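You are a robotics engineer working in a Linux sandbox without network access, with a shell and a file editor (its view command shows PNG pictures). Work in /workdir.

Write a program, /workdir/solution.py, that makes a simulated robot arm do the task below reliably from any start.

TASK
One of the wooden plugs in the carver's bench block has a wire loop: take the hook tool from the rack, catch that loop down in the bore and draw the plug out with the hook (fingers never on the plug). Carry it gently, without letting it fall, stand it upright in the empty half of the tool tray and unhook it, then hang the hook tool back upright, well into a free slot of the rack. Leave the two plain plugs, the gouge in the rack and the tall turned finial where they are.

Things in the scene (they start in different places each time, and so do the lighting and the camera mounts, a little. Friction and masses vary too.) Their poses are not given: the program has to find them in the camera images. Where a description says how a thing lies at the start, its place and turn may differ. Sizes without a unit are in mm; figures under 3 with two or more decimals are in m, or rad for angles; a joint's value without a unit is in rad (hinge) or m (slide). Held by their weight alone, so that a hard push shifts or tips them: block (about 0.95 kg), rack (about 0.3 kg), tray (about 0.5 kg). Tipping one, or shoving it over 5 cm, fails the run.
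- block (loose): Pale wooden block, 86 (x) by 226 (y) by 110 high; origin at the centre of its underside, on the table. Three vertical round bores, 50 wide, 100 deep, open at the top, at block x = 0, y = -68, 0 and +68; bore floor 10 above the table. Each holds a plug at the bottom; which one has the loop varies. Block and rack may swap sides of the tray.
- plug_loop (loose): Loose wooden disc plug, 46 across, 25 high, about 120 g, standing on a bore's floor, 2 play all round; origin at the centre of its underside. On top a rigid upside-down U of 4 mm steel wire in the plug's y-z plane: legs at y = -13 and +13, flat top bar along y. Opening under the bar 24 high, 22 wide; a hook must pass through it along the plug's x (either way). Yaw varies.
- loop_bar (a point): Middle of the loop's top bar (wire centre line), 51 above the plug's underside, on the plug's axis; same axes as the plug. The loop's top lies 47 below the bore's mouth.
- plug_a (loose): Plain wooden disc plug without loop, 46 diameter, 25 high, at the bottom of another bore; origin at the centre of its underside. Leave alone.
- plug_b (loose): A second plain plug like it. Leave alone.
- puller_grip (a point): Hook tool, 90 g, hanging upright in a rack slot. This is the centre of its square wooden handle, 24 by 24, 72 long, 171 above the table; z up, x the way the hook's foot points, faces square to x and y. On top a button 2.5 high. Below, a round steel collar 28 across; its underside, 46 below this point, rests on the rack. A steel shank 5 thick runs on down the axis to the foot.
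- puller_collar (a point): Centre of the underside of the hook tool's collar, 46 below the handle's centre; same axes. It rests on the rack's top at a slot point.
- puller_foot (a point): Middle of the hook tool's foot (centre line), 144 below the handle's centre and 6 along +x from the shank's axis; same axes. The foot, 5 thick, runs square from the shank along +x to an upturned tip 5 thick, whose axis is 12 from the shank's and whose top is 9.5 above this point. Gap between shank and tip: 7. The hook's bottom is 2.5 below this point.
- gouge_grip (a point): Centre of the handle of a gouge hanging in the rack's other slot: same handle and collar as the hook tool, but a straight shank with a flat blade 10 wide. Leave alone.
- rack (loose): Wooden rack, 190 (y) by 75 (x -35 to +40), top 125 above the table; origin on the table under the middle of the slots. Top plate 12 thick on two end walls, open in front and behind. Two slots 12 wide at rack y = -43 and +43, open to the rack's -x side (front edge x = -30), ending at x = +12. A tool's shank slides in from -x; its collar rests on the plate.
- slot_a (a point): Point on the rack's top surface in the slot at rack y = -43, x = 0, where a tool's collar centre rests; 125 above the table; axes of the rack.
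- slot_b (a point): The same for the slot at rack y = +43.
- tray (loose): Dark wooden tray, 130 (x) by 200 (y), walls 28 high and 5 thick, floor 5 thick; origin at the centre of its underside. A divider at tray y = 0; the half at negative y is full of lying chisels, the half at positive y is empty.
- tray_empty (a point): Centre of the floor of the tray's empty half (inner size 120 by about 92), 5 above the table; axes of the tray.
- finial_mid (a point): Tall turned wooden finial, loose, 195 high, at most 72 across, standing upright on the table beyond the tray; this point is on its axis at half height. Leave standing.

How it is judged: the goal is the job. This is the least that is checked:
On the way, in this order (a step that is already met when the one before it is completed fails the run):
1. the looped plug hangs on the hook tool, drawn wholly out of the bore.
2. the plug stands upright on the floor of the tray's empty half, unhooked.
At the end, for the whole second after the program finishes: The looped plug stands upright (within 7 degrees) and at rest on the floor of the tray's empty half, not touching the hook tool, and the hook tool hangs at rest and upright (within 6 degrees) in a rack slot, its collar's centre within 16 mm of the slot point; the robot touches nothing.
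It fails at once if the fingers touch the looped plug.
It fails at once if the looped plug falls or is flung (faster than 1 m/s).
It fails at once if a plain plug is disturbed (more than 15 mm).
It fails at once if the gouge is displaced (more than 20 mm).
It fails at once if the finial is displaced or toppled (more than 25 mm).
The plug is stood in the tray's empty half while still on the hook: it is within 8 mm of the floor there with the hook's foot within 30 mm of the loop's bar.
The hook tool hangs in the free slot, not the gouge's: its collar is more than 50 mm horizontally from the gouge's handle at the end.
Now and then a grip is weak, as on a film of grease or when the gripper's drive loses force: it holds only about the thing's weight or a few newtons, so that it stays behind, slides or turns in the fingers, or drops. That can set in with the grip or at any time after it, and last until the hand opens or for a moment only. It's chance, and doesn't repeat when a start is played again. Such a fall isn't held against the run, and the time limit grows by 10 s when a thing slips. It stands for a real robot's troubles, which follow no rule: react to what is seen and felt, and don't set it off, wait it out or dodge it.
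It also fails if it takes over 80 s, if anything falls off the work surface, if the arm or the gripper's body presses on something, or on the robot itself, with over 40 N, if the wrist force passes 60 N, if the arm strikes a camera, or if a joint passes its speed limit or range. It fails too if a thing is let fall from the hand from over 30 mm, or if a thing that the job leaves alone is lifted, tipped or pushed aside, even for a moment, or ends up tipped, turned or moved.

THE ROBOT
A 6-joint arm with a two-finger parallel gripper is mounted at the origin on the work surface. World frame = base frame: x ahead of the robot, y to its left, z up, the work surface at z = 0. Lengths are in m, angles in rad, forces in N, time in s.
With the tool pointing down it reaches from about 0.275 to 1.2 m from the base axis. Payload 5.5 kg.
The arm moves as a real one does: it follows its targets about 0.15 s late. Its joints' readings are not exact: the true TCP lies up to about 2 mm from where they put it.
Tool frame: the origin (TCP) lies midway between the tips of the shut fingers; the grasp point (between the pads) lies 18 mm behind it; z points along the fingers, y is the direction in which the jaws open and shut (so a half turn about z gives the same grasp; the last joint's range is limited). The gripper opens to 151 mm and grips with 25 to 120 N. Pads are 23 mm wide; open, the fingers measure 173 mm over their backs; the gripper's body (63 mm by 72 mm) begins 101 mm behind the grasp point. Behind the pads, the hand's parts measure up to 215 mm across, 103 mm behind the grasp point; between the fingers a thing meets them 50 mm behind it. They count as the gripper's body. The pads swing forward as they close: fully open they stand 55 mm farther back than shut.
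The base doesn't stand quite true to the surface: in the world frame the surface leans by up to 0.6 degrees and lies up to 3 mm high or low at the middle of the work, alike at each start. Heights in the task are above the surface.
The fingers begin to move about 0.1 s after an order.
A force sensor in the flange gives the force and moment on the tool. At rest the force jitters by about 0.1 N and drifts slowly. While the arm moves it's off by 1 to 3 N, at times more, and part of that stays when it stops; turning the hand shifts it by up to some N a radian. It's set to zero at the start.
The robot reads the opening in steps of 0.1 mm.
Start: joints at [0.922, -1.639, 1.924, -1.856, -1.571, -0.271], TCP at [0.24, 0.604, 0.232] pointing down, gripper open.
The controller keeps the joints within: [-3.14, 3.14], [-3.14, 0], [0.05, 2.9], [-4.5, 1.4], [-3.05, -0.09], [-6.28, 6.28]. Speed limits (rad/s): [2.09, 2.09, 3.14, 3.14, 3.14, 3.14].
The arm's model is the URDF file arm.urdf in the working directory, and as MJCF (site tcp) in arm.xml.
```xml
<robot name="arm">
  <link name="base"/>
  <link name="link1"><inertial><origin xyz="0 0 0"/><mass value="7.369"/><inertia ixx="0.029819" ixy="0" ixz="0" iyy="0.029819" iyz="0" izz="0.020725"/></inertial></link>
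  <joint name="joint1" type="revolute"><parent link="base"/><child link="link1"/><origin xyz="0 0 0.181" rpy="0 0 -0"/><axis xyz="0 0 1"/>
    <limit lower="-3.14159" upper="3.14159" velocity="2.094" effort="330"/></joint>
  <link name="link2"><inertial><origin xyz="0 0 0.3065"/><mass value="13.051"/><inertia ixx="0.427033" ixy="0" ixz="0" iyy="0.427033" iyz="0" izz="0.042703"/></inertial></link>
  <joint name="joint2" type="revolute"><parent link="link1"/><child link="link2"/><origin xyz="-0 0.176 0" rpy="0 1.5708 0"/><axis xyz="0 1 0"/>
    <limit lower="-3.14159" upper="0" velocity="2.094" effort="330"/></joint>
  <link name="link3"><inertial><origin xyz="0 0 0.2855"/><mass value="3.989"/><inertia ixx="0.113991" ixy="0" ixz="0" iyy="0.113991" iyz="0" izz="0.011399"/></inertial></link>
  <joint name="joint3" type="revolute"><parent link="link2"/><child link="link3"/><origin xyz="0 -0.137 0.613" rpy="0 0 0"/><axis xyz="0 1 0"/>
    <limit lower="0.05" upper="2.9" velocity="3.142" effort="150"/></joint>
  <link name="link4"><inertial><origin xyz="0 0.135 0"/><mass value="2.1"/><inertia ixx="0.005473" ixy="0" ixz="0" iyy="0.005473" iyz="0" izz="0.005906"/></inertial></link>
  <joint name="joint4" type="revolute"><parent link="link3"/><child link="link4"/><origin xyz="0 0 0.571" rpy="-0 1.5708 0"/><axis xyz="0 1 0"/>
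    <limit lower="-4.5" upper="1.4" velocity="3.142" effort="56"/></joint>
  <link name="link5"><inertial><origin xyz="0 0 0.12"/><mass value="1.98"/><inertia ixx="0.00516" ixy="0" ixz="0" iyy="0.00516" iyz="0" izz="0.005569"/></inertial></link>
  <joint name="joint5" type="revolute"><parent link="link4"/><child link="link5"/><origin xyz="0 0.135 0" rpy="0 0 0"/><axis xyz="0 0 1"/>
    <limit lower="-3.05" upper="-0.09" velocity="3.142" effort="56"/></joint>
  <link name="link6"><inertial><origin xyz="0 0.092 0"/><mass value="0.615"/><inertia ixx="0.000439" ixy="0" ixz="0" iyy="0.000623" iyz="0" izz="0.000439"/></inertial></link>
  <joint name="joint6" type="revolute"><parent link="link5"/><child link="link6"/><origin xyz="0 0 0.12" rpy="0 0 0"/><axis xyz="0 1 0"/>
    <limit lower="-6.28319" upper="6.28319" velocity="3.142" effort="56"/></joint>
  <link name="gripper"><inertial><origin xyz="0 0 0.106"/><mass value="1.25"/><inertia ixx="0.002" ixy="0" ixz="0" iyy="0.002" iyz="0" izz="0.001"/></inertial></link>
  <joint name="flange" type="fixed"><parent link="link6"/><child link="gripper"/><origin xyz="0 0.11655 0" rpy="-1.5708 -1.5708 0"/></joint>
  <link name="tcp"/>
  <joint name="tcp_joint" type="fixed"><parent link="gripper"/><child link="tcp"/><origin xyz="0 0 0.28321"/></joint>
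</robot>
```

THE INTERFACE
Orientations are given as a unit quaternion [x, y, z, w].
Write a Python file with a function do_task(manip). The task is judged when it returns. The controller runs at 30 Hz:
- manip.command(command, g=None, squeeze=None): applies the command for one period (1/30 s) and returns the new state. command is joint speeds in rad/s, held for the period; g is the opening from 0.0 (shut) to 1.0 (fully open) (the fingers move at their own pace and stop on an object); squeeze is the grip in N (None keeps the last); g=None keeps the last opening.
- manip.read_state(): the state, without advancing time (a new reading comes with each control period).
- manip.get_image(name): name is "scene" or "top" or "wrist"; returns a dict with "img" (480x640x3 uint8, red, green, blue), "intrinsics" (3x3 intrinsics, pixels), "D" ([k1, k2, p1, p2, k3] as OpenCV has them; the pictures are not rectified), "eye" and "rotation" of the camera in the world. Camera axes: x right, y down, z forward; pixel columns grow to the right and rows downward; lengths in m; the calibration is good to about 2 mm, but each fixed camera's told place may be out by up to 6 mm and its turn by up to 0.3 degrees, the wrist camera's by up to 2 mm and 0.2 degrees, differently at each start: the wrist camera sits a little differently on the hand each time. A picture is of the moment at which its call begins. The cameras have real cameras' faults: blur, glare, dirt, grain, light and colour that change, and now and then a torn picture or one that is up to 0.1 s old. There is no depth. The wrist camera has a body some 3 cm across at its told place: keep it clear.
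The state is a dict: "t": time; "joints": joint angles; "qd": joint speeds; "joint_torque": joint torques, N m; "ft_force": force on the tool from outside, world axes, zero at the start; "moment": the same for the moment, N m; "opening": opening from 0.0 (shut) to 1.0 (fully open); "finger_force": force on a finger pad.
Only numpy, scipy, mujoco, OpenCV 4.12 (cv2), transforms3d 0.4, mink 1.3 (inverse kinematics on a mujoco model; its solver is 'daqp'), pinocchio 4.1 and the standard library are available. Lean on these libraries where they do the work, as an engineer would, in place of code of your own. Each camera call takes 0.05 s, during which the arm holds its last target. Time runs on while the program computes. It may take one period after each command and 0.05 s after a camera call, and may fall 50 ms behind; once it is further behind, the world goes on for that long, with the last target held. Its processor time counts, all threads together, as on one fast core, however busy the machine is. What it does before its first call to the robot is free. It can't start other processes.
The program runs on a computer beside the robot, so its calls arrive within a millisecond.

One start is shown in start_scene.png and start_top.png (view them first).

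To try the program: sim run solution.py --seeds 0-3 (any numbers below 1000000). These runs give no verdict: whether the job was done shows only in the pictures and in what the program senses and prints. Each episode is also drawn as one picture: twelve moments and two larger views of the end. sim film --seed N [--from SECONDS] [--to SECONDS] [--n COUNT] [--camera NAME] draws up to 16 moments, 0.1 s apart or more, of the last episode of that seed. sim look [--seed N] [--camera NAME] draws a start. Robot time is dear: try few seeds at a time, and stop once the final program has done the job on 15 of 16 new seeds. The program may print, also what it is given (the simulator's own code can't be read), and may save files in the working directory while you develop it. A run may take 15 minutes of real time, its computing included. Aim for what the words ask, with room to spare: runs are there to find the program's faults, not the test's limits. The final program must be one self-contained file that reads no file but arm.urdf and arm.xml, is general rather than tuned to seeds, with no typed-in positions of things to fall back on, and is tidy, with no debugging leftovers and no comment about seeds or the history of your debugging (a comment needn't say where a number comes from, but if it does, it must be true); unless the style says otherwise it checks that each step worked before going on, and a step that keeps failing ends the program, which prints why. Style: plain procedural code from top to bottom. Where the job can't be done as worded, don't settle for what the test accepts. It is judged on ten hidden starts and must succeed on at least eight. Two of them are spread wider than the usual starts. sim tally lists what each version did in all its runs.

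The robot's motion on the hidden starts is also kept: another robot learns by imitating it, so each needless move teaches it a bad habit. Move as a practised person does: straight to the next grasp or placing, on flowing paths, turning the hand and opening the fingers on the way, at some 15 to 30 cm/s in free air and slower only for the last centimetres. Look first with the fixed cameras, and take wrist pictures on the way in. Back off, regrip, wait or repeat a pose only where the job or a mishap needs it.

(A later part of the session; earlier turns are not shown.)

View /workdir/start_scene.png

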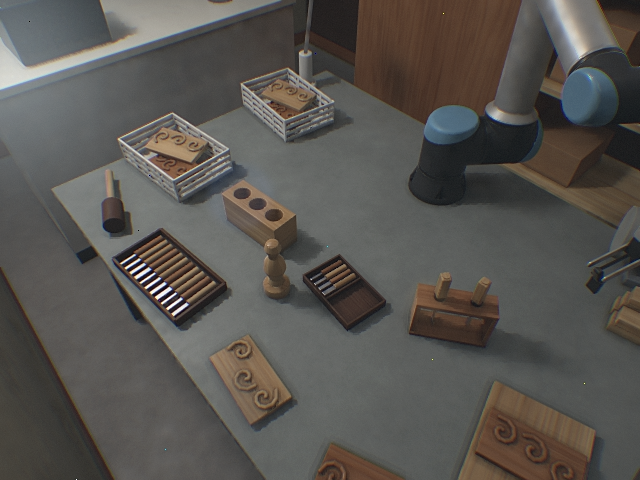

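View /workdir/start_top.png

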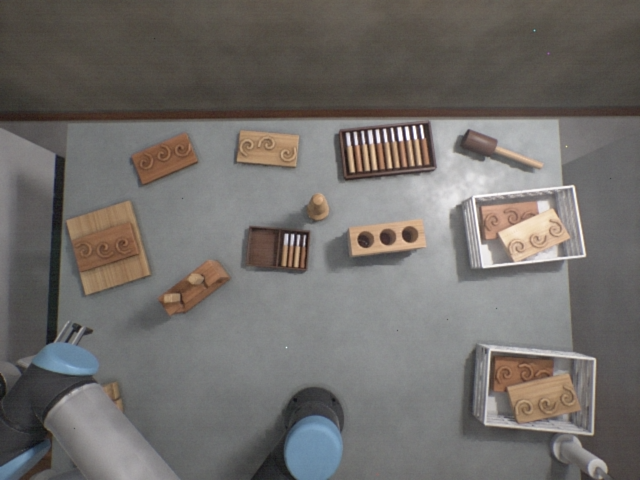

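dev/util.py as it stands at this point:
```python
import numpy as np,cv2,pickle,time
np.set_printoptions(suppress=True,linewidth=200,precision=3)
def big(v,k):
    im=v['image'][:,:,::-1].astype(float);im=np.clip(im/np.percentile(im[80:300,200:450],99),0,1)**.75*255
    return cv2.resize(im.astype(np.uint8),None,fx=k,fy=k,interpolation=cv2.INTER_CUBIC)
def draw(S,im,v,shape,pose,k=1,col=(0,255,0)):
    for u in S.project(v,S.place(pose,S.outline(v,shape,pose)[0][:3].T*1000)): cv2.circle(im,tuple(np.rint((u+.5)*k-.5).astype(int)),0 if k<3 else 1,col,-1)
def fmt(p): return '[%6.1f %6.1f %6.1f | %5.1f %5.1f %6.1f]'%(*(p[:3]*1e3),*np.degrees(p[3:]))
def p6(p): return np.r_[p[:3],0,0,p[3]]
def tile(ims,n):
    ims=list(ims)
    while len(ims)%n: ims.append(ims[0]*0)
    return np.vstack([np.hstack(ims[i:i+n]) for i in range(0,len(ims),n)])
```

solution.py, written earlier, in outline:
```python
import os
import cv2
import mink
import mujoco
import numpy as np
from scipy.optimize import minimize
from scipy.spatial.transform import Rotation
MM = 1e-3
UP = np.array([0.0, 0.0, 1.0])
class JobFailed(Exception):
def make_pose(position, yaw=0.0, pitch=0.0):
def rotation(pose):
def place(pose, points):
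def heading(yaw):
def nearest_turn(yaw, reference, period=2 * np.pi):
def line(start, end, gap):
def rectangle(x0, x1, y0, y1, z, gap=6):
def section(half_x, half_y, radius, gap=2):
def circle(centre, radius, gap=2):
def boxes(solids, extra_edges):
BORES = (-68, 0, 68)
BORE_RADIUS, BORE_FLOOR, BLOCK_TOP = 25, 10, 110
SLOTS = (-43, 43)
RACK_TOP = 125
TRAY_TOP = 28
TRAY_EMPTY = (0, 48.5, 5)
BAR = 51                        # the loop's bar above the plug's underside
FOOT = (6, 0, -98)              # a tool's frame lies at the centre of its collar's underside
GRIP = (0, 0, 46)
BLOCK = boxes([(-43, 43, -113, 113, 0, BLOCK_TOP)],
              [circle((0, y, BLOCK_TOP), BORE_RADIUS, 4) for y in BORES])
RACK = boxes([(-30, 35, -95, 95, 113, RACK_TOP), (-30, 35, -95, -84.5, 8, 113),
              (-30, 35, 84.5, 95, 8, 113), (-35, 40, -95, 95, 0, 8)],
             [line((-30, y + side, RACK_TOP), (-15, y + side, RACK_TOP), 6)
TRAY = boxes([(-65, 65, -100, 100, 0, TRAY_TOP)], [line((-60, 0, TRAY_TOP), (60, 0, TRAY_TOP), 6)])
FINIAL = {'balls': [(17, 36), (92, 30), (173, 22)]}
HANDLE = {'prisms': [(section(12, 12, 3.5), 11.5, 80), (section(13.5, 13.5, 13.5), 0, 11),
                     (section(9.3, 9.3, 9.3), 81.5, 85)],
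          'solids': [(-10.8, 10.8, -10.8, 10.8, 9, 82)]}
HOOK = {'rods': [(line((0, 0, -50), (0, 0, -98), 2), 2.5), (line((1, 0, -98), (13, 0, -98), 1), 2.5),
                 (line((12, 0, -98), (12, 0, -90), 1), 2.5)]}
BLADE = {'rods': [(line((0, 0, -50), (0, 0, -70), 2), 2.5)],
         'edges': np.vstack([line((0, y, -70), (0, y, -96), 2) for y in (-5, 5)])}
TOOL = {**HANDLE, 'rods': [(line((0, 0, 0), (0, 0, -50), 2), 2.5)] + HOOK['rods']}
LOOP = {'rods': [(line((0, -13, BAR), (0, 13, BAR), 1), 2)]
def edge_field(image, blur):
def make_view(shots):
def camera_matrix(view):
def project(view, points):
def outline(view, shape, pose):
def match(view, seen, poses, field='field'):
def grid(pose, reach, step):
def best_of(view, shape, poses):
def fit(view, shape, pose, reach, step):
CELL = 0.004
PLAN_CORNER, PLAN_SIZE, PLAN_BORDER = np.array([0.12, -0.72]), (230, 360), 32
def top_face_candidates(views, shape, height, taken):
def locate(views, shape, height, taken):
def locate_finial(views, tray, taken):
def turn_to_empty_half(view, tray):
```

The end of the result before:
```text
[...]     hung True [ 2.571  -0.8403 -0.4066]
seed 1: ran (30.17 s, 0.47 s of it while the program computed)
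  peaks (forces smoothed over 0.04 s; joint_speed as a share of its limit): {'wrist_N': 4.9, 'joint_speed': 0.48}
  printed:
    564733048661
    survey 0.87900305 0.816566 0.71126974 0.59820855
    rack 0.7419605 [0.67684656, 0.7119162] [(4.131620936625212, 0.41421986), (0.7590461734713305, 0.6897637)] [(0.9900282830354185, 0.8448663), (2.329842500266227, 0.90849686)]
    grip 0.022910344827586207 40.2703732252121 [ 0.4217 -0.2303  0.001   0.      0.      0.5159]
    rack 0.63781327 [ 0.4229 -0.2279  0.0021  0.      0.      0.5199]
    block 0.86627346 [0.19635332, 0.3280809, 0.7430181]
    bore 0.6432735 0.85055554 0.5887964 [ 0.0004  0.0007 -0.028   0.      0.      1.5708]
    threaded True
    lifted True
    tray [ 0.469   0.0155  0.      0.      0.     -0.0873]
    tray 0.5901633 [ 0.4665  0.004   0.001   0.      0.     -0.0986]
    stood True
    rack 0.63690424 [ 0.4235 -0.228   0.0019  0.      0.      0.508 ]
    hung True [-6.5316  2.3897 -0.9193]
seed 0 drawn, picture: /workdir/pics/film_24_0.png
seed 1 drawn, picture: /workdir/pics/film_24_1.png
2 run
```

```bash
cd /workdir; cat >> dev/util.py <<'E'
def views(S,name):
    o=pickle.load(open(f'/workdir/data/{name}.pkl','rb'));out=[];sh=[s for s in o['shots'] if s[0]=='wrist'];i=0
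    while i<len(sh):
        n=3 if 'look' in sh[i][3] else 1
        out.append((S.make_view([s[1] for s in sh[i:i+n]]),[x for x in sh[i][3] if x not in('look','<listcomp>')][0],sh[i][4],sh[i][2]));i+=n
    return out,o['log']
E
cat > dev/show.py <<'E'
from util import *
import sys;sys.path.insert(0,'/workdir');import solution as S
ims=[]
for name in sys.argv[1:]:
    V,log=views(S,name)
    for v,fn,loc,k in V:
        im=cv2.resize(v['image'][70:350,200:460,::-1],None,fx=1.45,fy=1.45,interpolation=cv2.INTER_CUBIC);cv2.putText(im,'%s %s %.1f'%(name,fn,log[k-1][2]['t']),(3,14),0,.5,(0,255,255));ims.append(im)
cv2.imwrite('/workdir/pics/t.png',tile(ims,5))
E
python3 dev/show.py a0 a1
```

View /workdir/pics/t.png

View /workdir/pics/film_24_1.png

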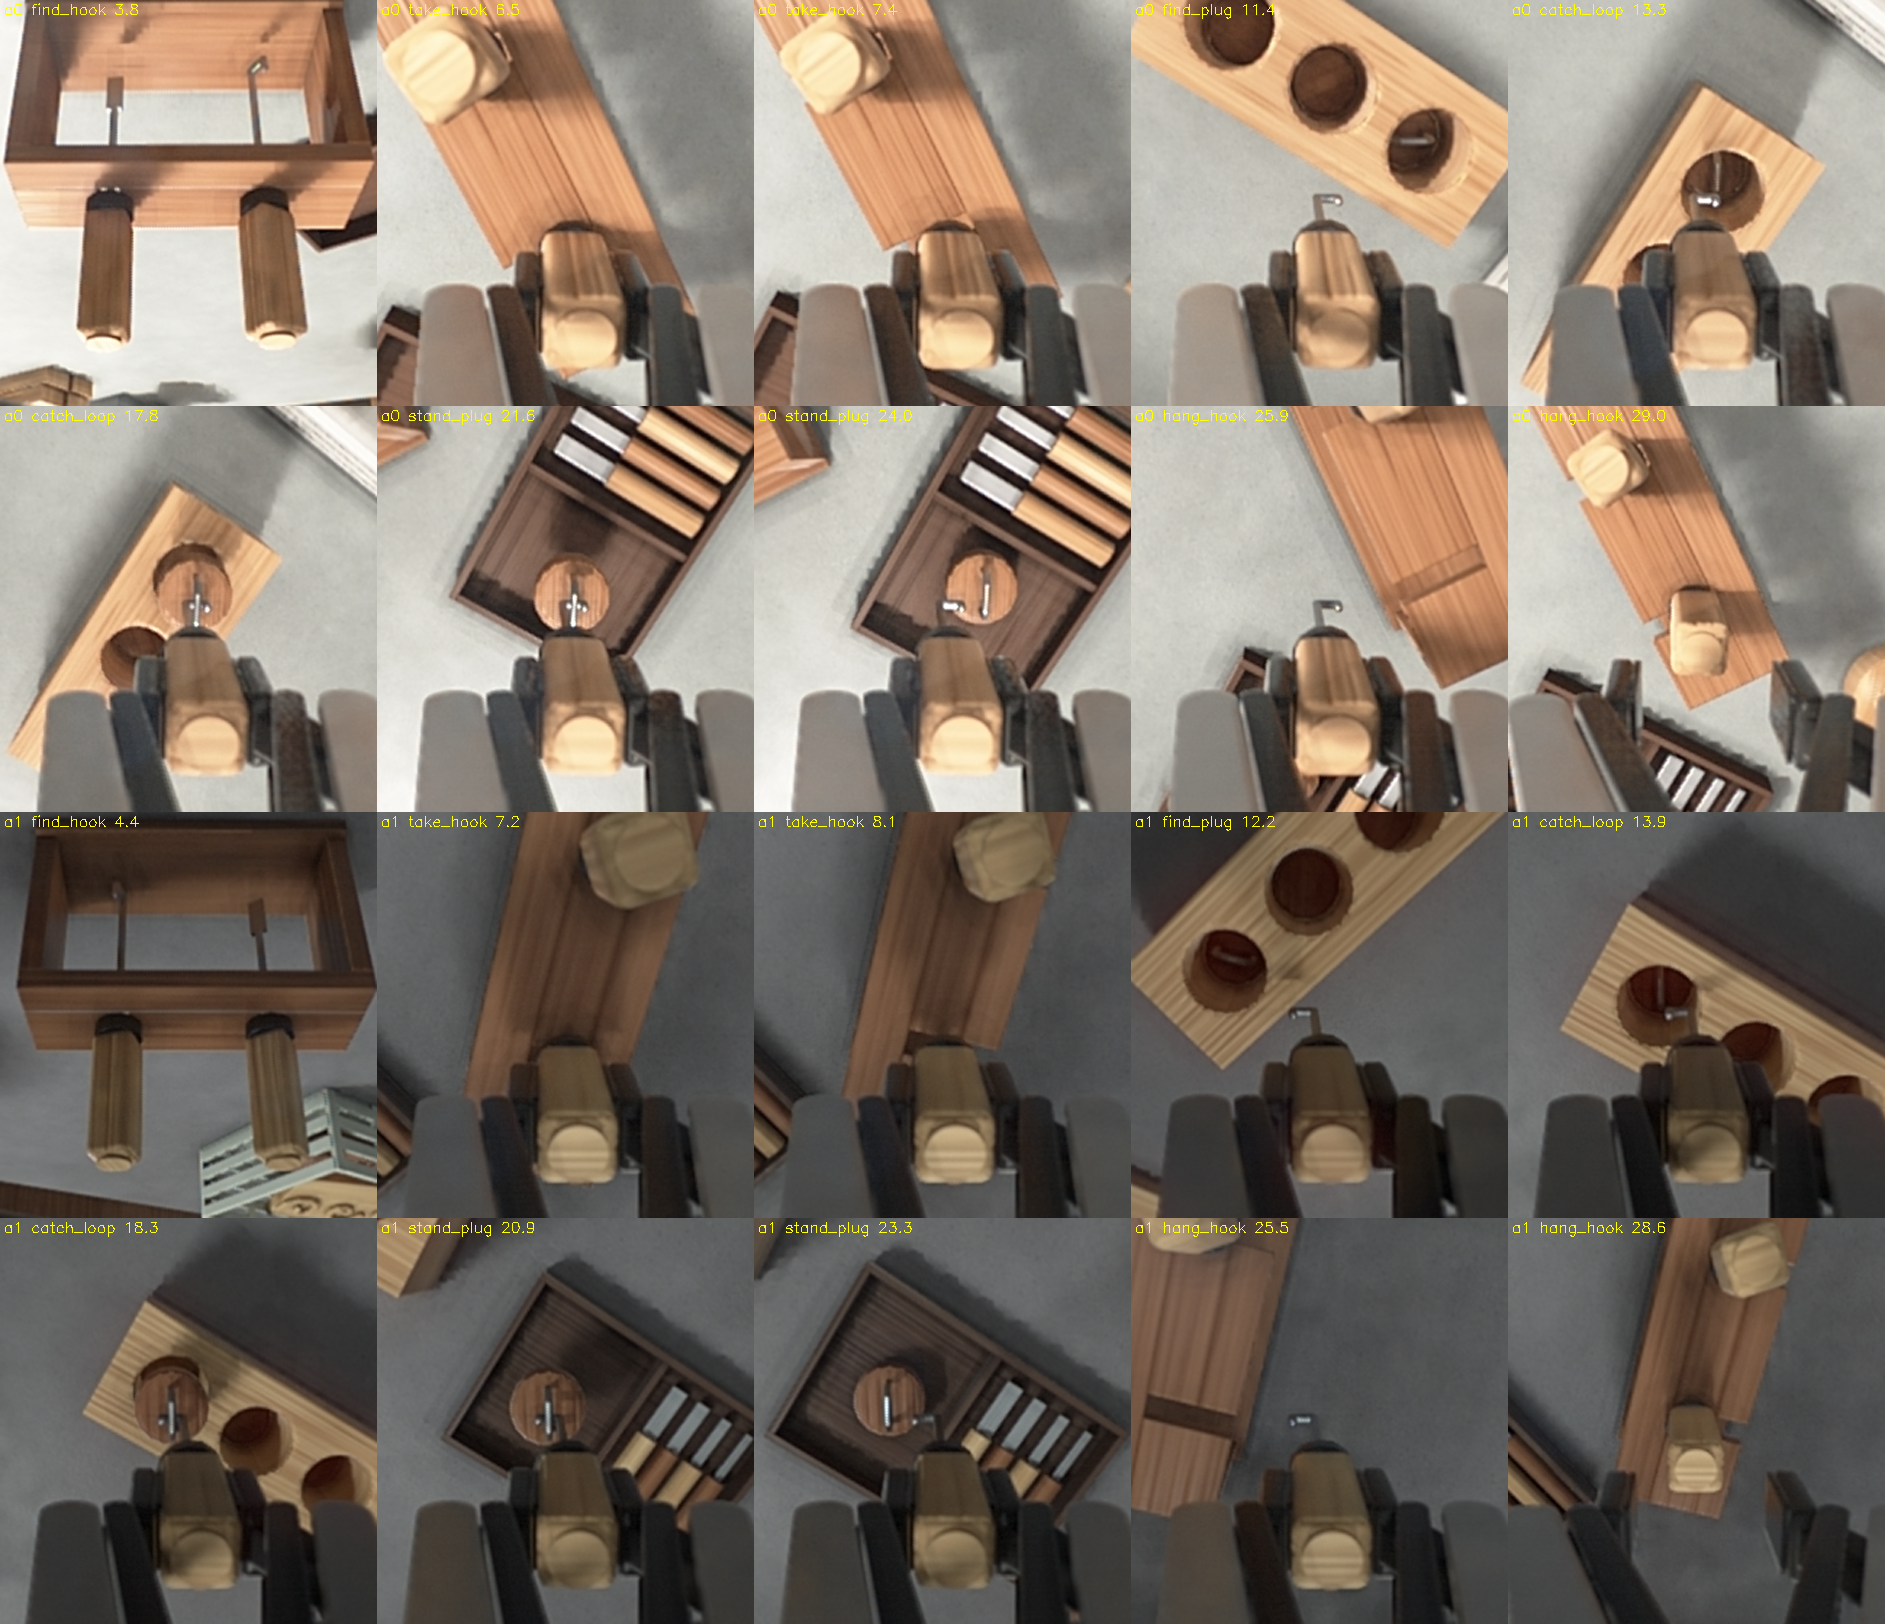

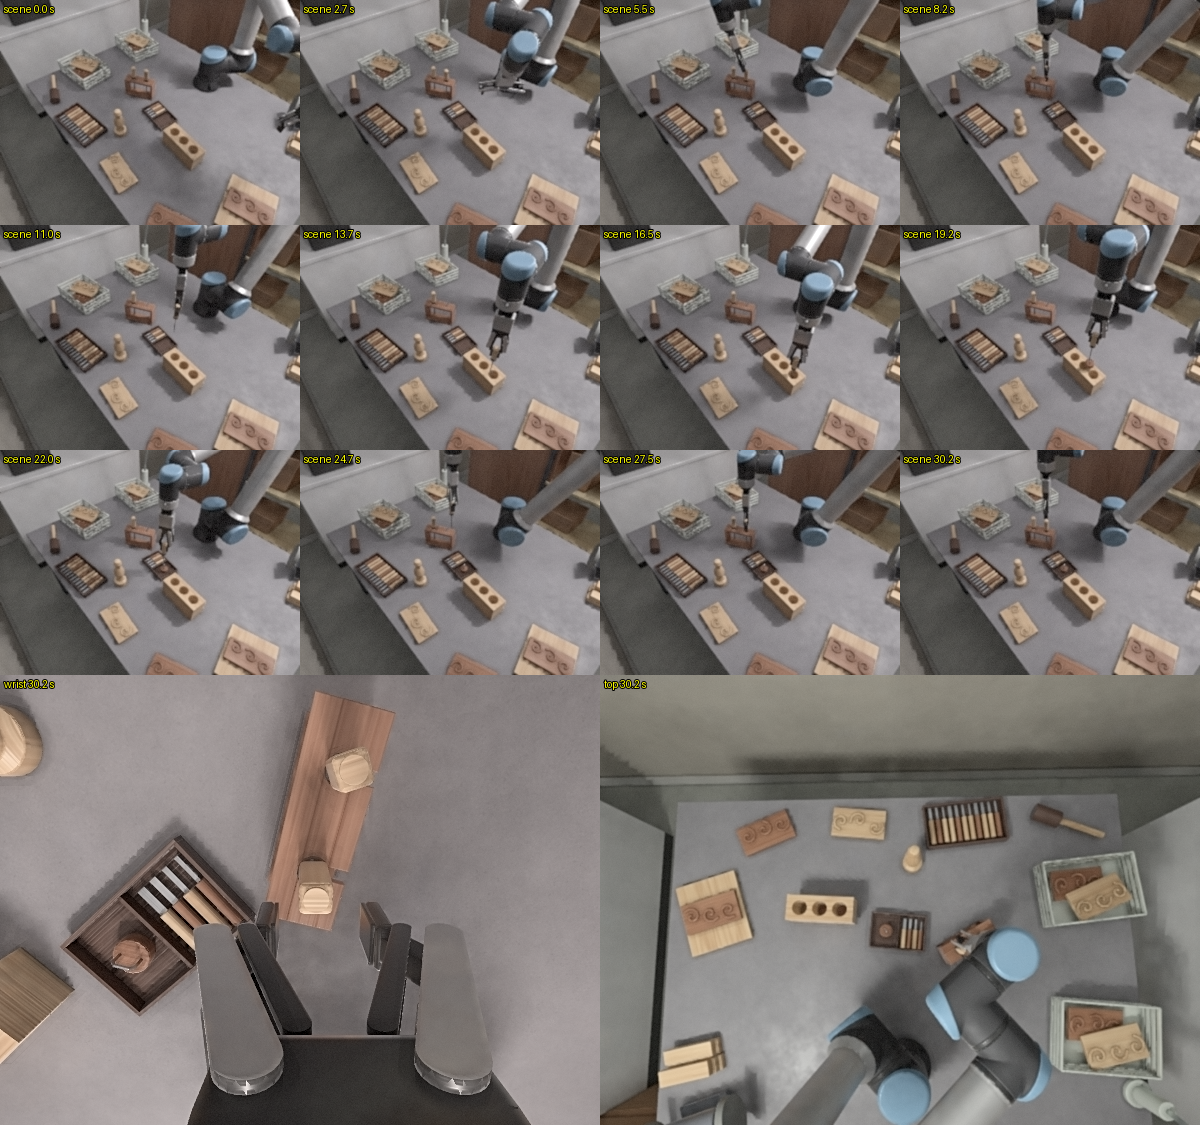

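```bash
cd /workdir; cat > dev/t3.py <<'E'
from util import *
import sys;sys.path.insert(0,'/workdir');import solution as S
ims=[];ims2=[]
T2=S.boxes([(-65,-60,-100,100,0,28),(60,65,-100,100,0,28),(-60,60,-100,-95,0,28),(-60,60,95,100,0,28),(-60,60,-2,2,0,28)],[])
T3={'edges':np.vstack([S.TRAY['edges']]),'solids':S.TRAY['solids']}
for name in ('a0','a1'):
    V,log=views(S,name)
    held=S.make_pose([0,0,-.028],V[3][2]['held'][5])
    for v,fn,loc,k in V[1:-1]:
        h=S.in_hand(loc['arm'],v);t=time.process_time()
        p,sc=S.fit(h,S.TOOL,held,(.004,.003,.004,.001,0,0),(.001,.001,.002,.01,1,1));t=time.process_time()-t
        p2,sc2=S.fit(h,S.TOOL,held,(.004,.003,0,0,0,0),(.001,.001,.002,.01,1,1))
        p3,sc3=S.fit(h,S.HOOK,p2,(.002,.002,0,0,0,0),(.0005,.0005,.002,.01,1,1))
        print(name,fn.ljust(11),fmt(p),round(sc,2),S.place(p,S.FOOT)*1e3,'| xy',p2[:2]*1e3,round(sc2,2),'| hook',p3[:2]*1e3,round(sc3,2),round(t,3))
        if fn=='find_plug':
            im=big(h,7);draw(S,im,h,S.TOOL,p,7);ims.append(im[195*7:340*7,290*7:390*7])
        if fn=='stand_plug':
            im=big(v,3)
            for M,col in((S.TRAY,(0,255,0)),(T2,(0,0,255))):
                tr,sc=S.refine(v,M,V[0][2]['scene']['tray'],.016);print('   tray',fmt(tr),sc);draw(S,im,v,M,tr,3,col)
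            ims2.append(im[30*3:330*3,200*3:500*3])
cv2.imwrite('pics/t.png',tile(ims,2));cv2.imwrite('pics/t2.png',tile(ims2,2))
E
python3 dev/t3.py
```

View /workdir/pics/t.png

View /workdir/pics/t2.png

```text
a0 take_hook   [   0.8   -0.8  -28.5 |  -0.5   0.0  -90.0] 0.54 [  -0.057   -6.842 -126.498] | xy [ 1.449 -0.728] 0.52 | hook [ 3.108 -1.234] -0.07 0.015
a0 take_hook   [   1.2   -0.7  -26.3 |  -0.9   0.0  -90.0] 0.55 [  -0.365   -6.697 -124.285] | xy [ 1.448 -0.647] 0.54 | hook [3.014 2.251] 0.05 0.017
a0 find_plug   [   0.5   -1.0  -30.4 |  -0.1   0.0  -90.0] 0.64 [   0.258   -7.038 -128.432] | xy [ 1.476 -0.765] 0.63 | hook [ 0.494 -1.004] 0.63 0.013
a0 catch_loop  [   0.2   -1.0  -30.4 |  -0.2   0.0  -90.0] 0.64 [  -0.125   -7.049 -128.426] | xy [ 1.412 -0.862] 0.61 | hook [ 0.488 -0.743] 0.57 0.012
a0 catch_loop  [   1.0   -1.0  -29.5 |  -0.0   0.0  -90.0] 0.6 [   0.954   -6.964 -127.492] | xy [ 1.51  -0.898] 0.58 | hook [ 3.81  -0.191] 0.12 0.01
a0 stand_plug  [   1.0   -1.1  -29.2 |  -0.0   0.0  -90.0] 0.65 [   0.991   -7.064 -127.242] | xy [ 1.385 -1.005] 0.64 | hook [ 1.327 -0.972] 0.32 0.01
   tray [ 451.6   86.4   -0.9 |   0.0   0.0   12.2] 0.68069214
   tray [ 443.9   99.0    0.9 |   0.0   0.0   12.5] 0.7217843
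a0 stand_plug  [   0.1   -1.2  -31.2 |  -0.1   0.0  -90.0] 0.66 [   0.02    -7.197 -129.21 ] | xy [ 1.412 -1.   ] 0.64 | hook [ 0.911 -0.998] 0.52 0.01
   tray [ 452.1   86.0    1.7 |   0.0   0.0   12.3] 0.71585184
   tray [ 443.7   98.7    0.5 |   0.0   0.0   12.6] 0.6806163
a0 hang_hook   [   1.3   -0.6  -28.0 |  -0.1   0.0  -90.0] 0.68 [   1.195   -6.609 -126.021] | xy [ 1.431 -0.608] 0.68 | hook [ 1.268 -0.706] 0.67 0.013
a1 take_hook   [  -1.7    0.4  -32.1 |   0.3   0.0   90.0] 0.6 [  -2.129    6.368 -130.081] | xy [0.568 0.639] 0.56 | hook [ 1.994 -1.049] -0.04 0.012
a1 take_hook   [  -1.7    0.4  -31.8 |   0.4   0.0   90.0] 0.62 [  -2.303    6.364 -129.843] | xy [0.541 0.551] 0.58 | hook [-0.427 -1.65 ] 0.05 0.018
a1 find_plug   [  -0.8    0.4  -31.7 |  -0.1   0.0   90.0] 0.69 [  -0.57     6.391 -129.704] | xy [0.702 0.637] 0.68 | hook [0.306 0.433] 0.69 0.011
a1 catch_loop  [  -0.3    0.6  -29.2 |   0.3   0.0   90.0] 0.6 [  -0.836    6.643 -127.217] | xy [0.423 0.664] 0.59 | hook [-0.64   0.696] 0.59 0.012
a1 catch_loop  [   0.3    0.8  -27.9 |   0.3   0.0   90.0] 0.52 [  -0.277    6.793 -125.871] | xy [0.722 0.753] 0.52 | hook [2.037 3.914] -0.01 0.012
a1 stand_plug  [  -0.4    0.7  -29.6 |   0.3   0.0   90.0] 0.55 [  -0.942    6.715 -127.559] | xy [0.677 0.784] 0.54 | hook [-0.581  0.229] -0.02 0.011
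   tray [ 466.5    4.0    1.0 |   0.0   0.0   -5.7] 0.5901633
   tray [ 467.1    9.6    0.1 |   0.0   0.0   -5.7] 0.5608426
a1 stand_plug  [  -0.7    0.5  -30.4 |   0.3   0.0   90.0] 0.61 [  -1.133    6.512 -128.441] | xy [0.55  0.789] 0.56 | hook [-0.609  0.909] 0.46 0.014
   tray [ 466.3    4.3    1.8 |   0.0   0.0   -5.7] 0.60288495
   tray [ 466.9    9.8    1.0 |   0.0   0.0   -5.6] 0.5797251
a1 hang_hook   [  -0.9    0.4  -31.6 |  -0.2   0.0   90.0] 0.69 [  -0.595    6.408 -129.645] | xy [0.406 0.743] 0.67 | hook [0.281 0.555] 0.54 0.012
```

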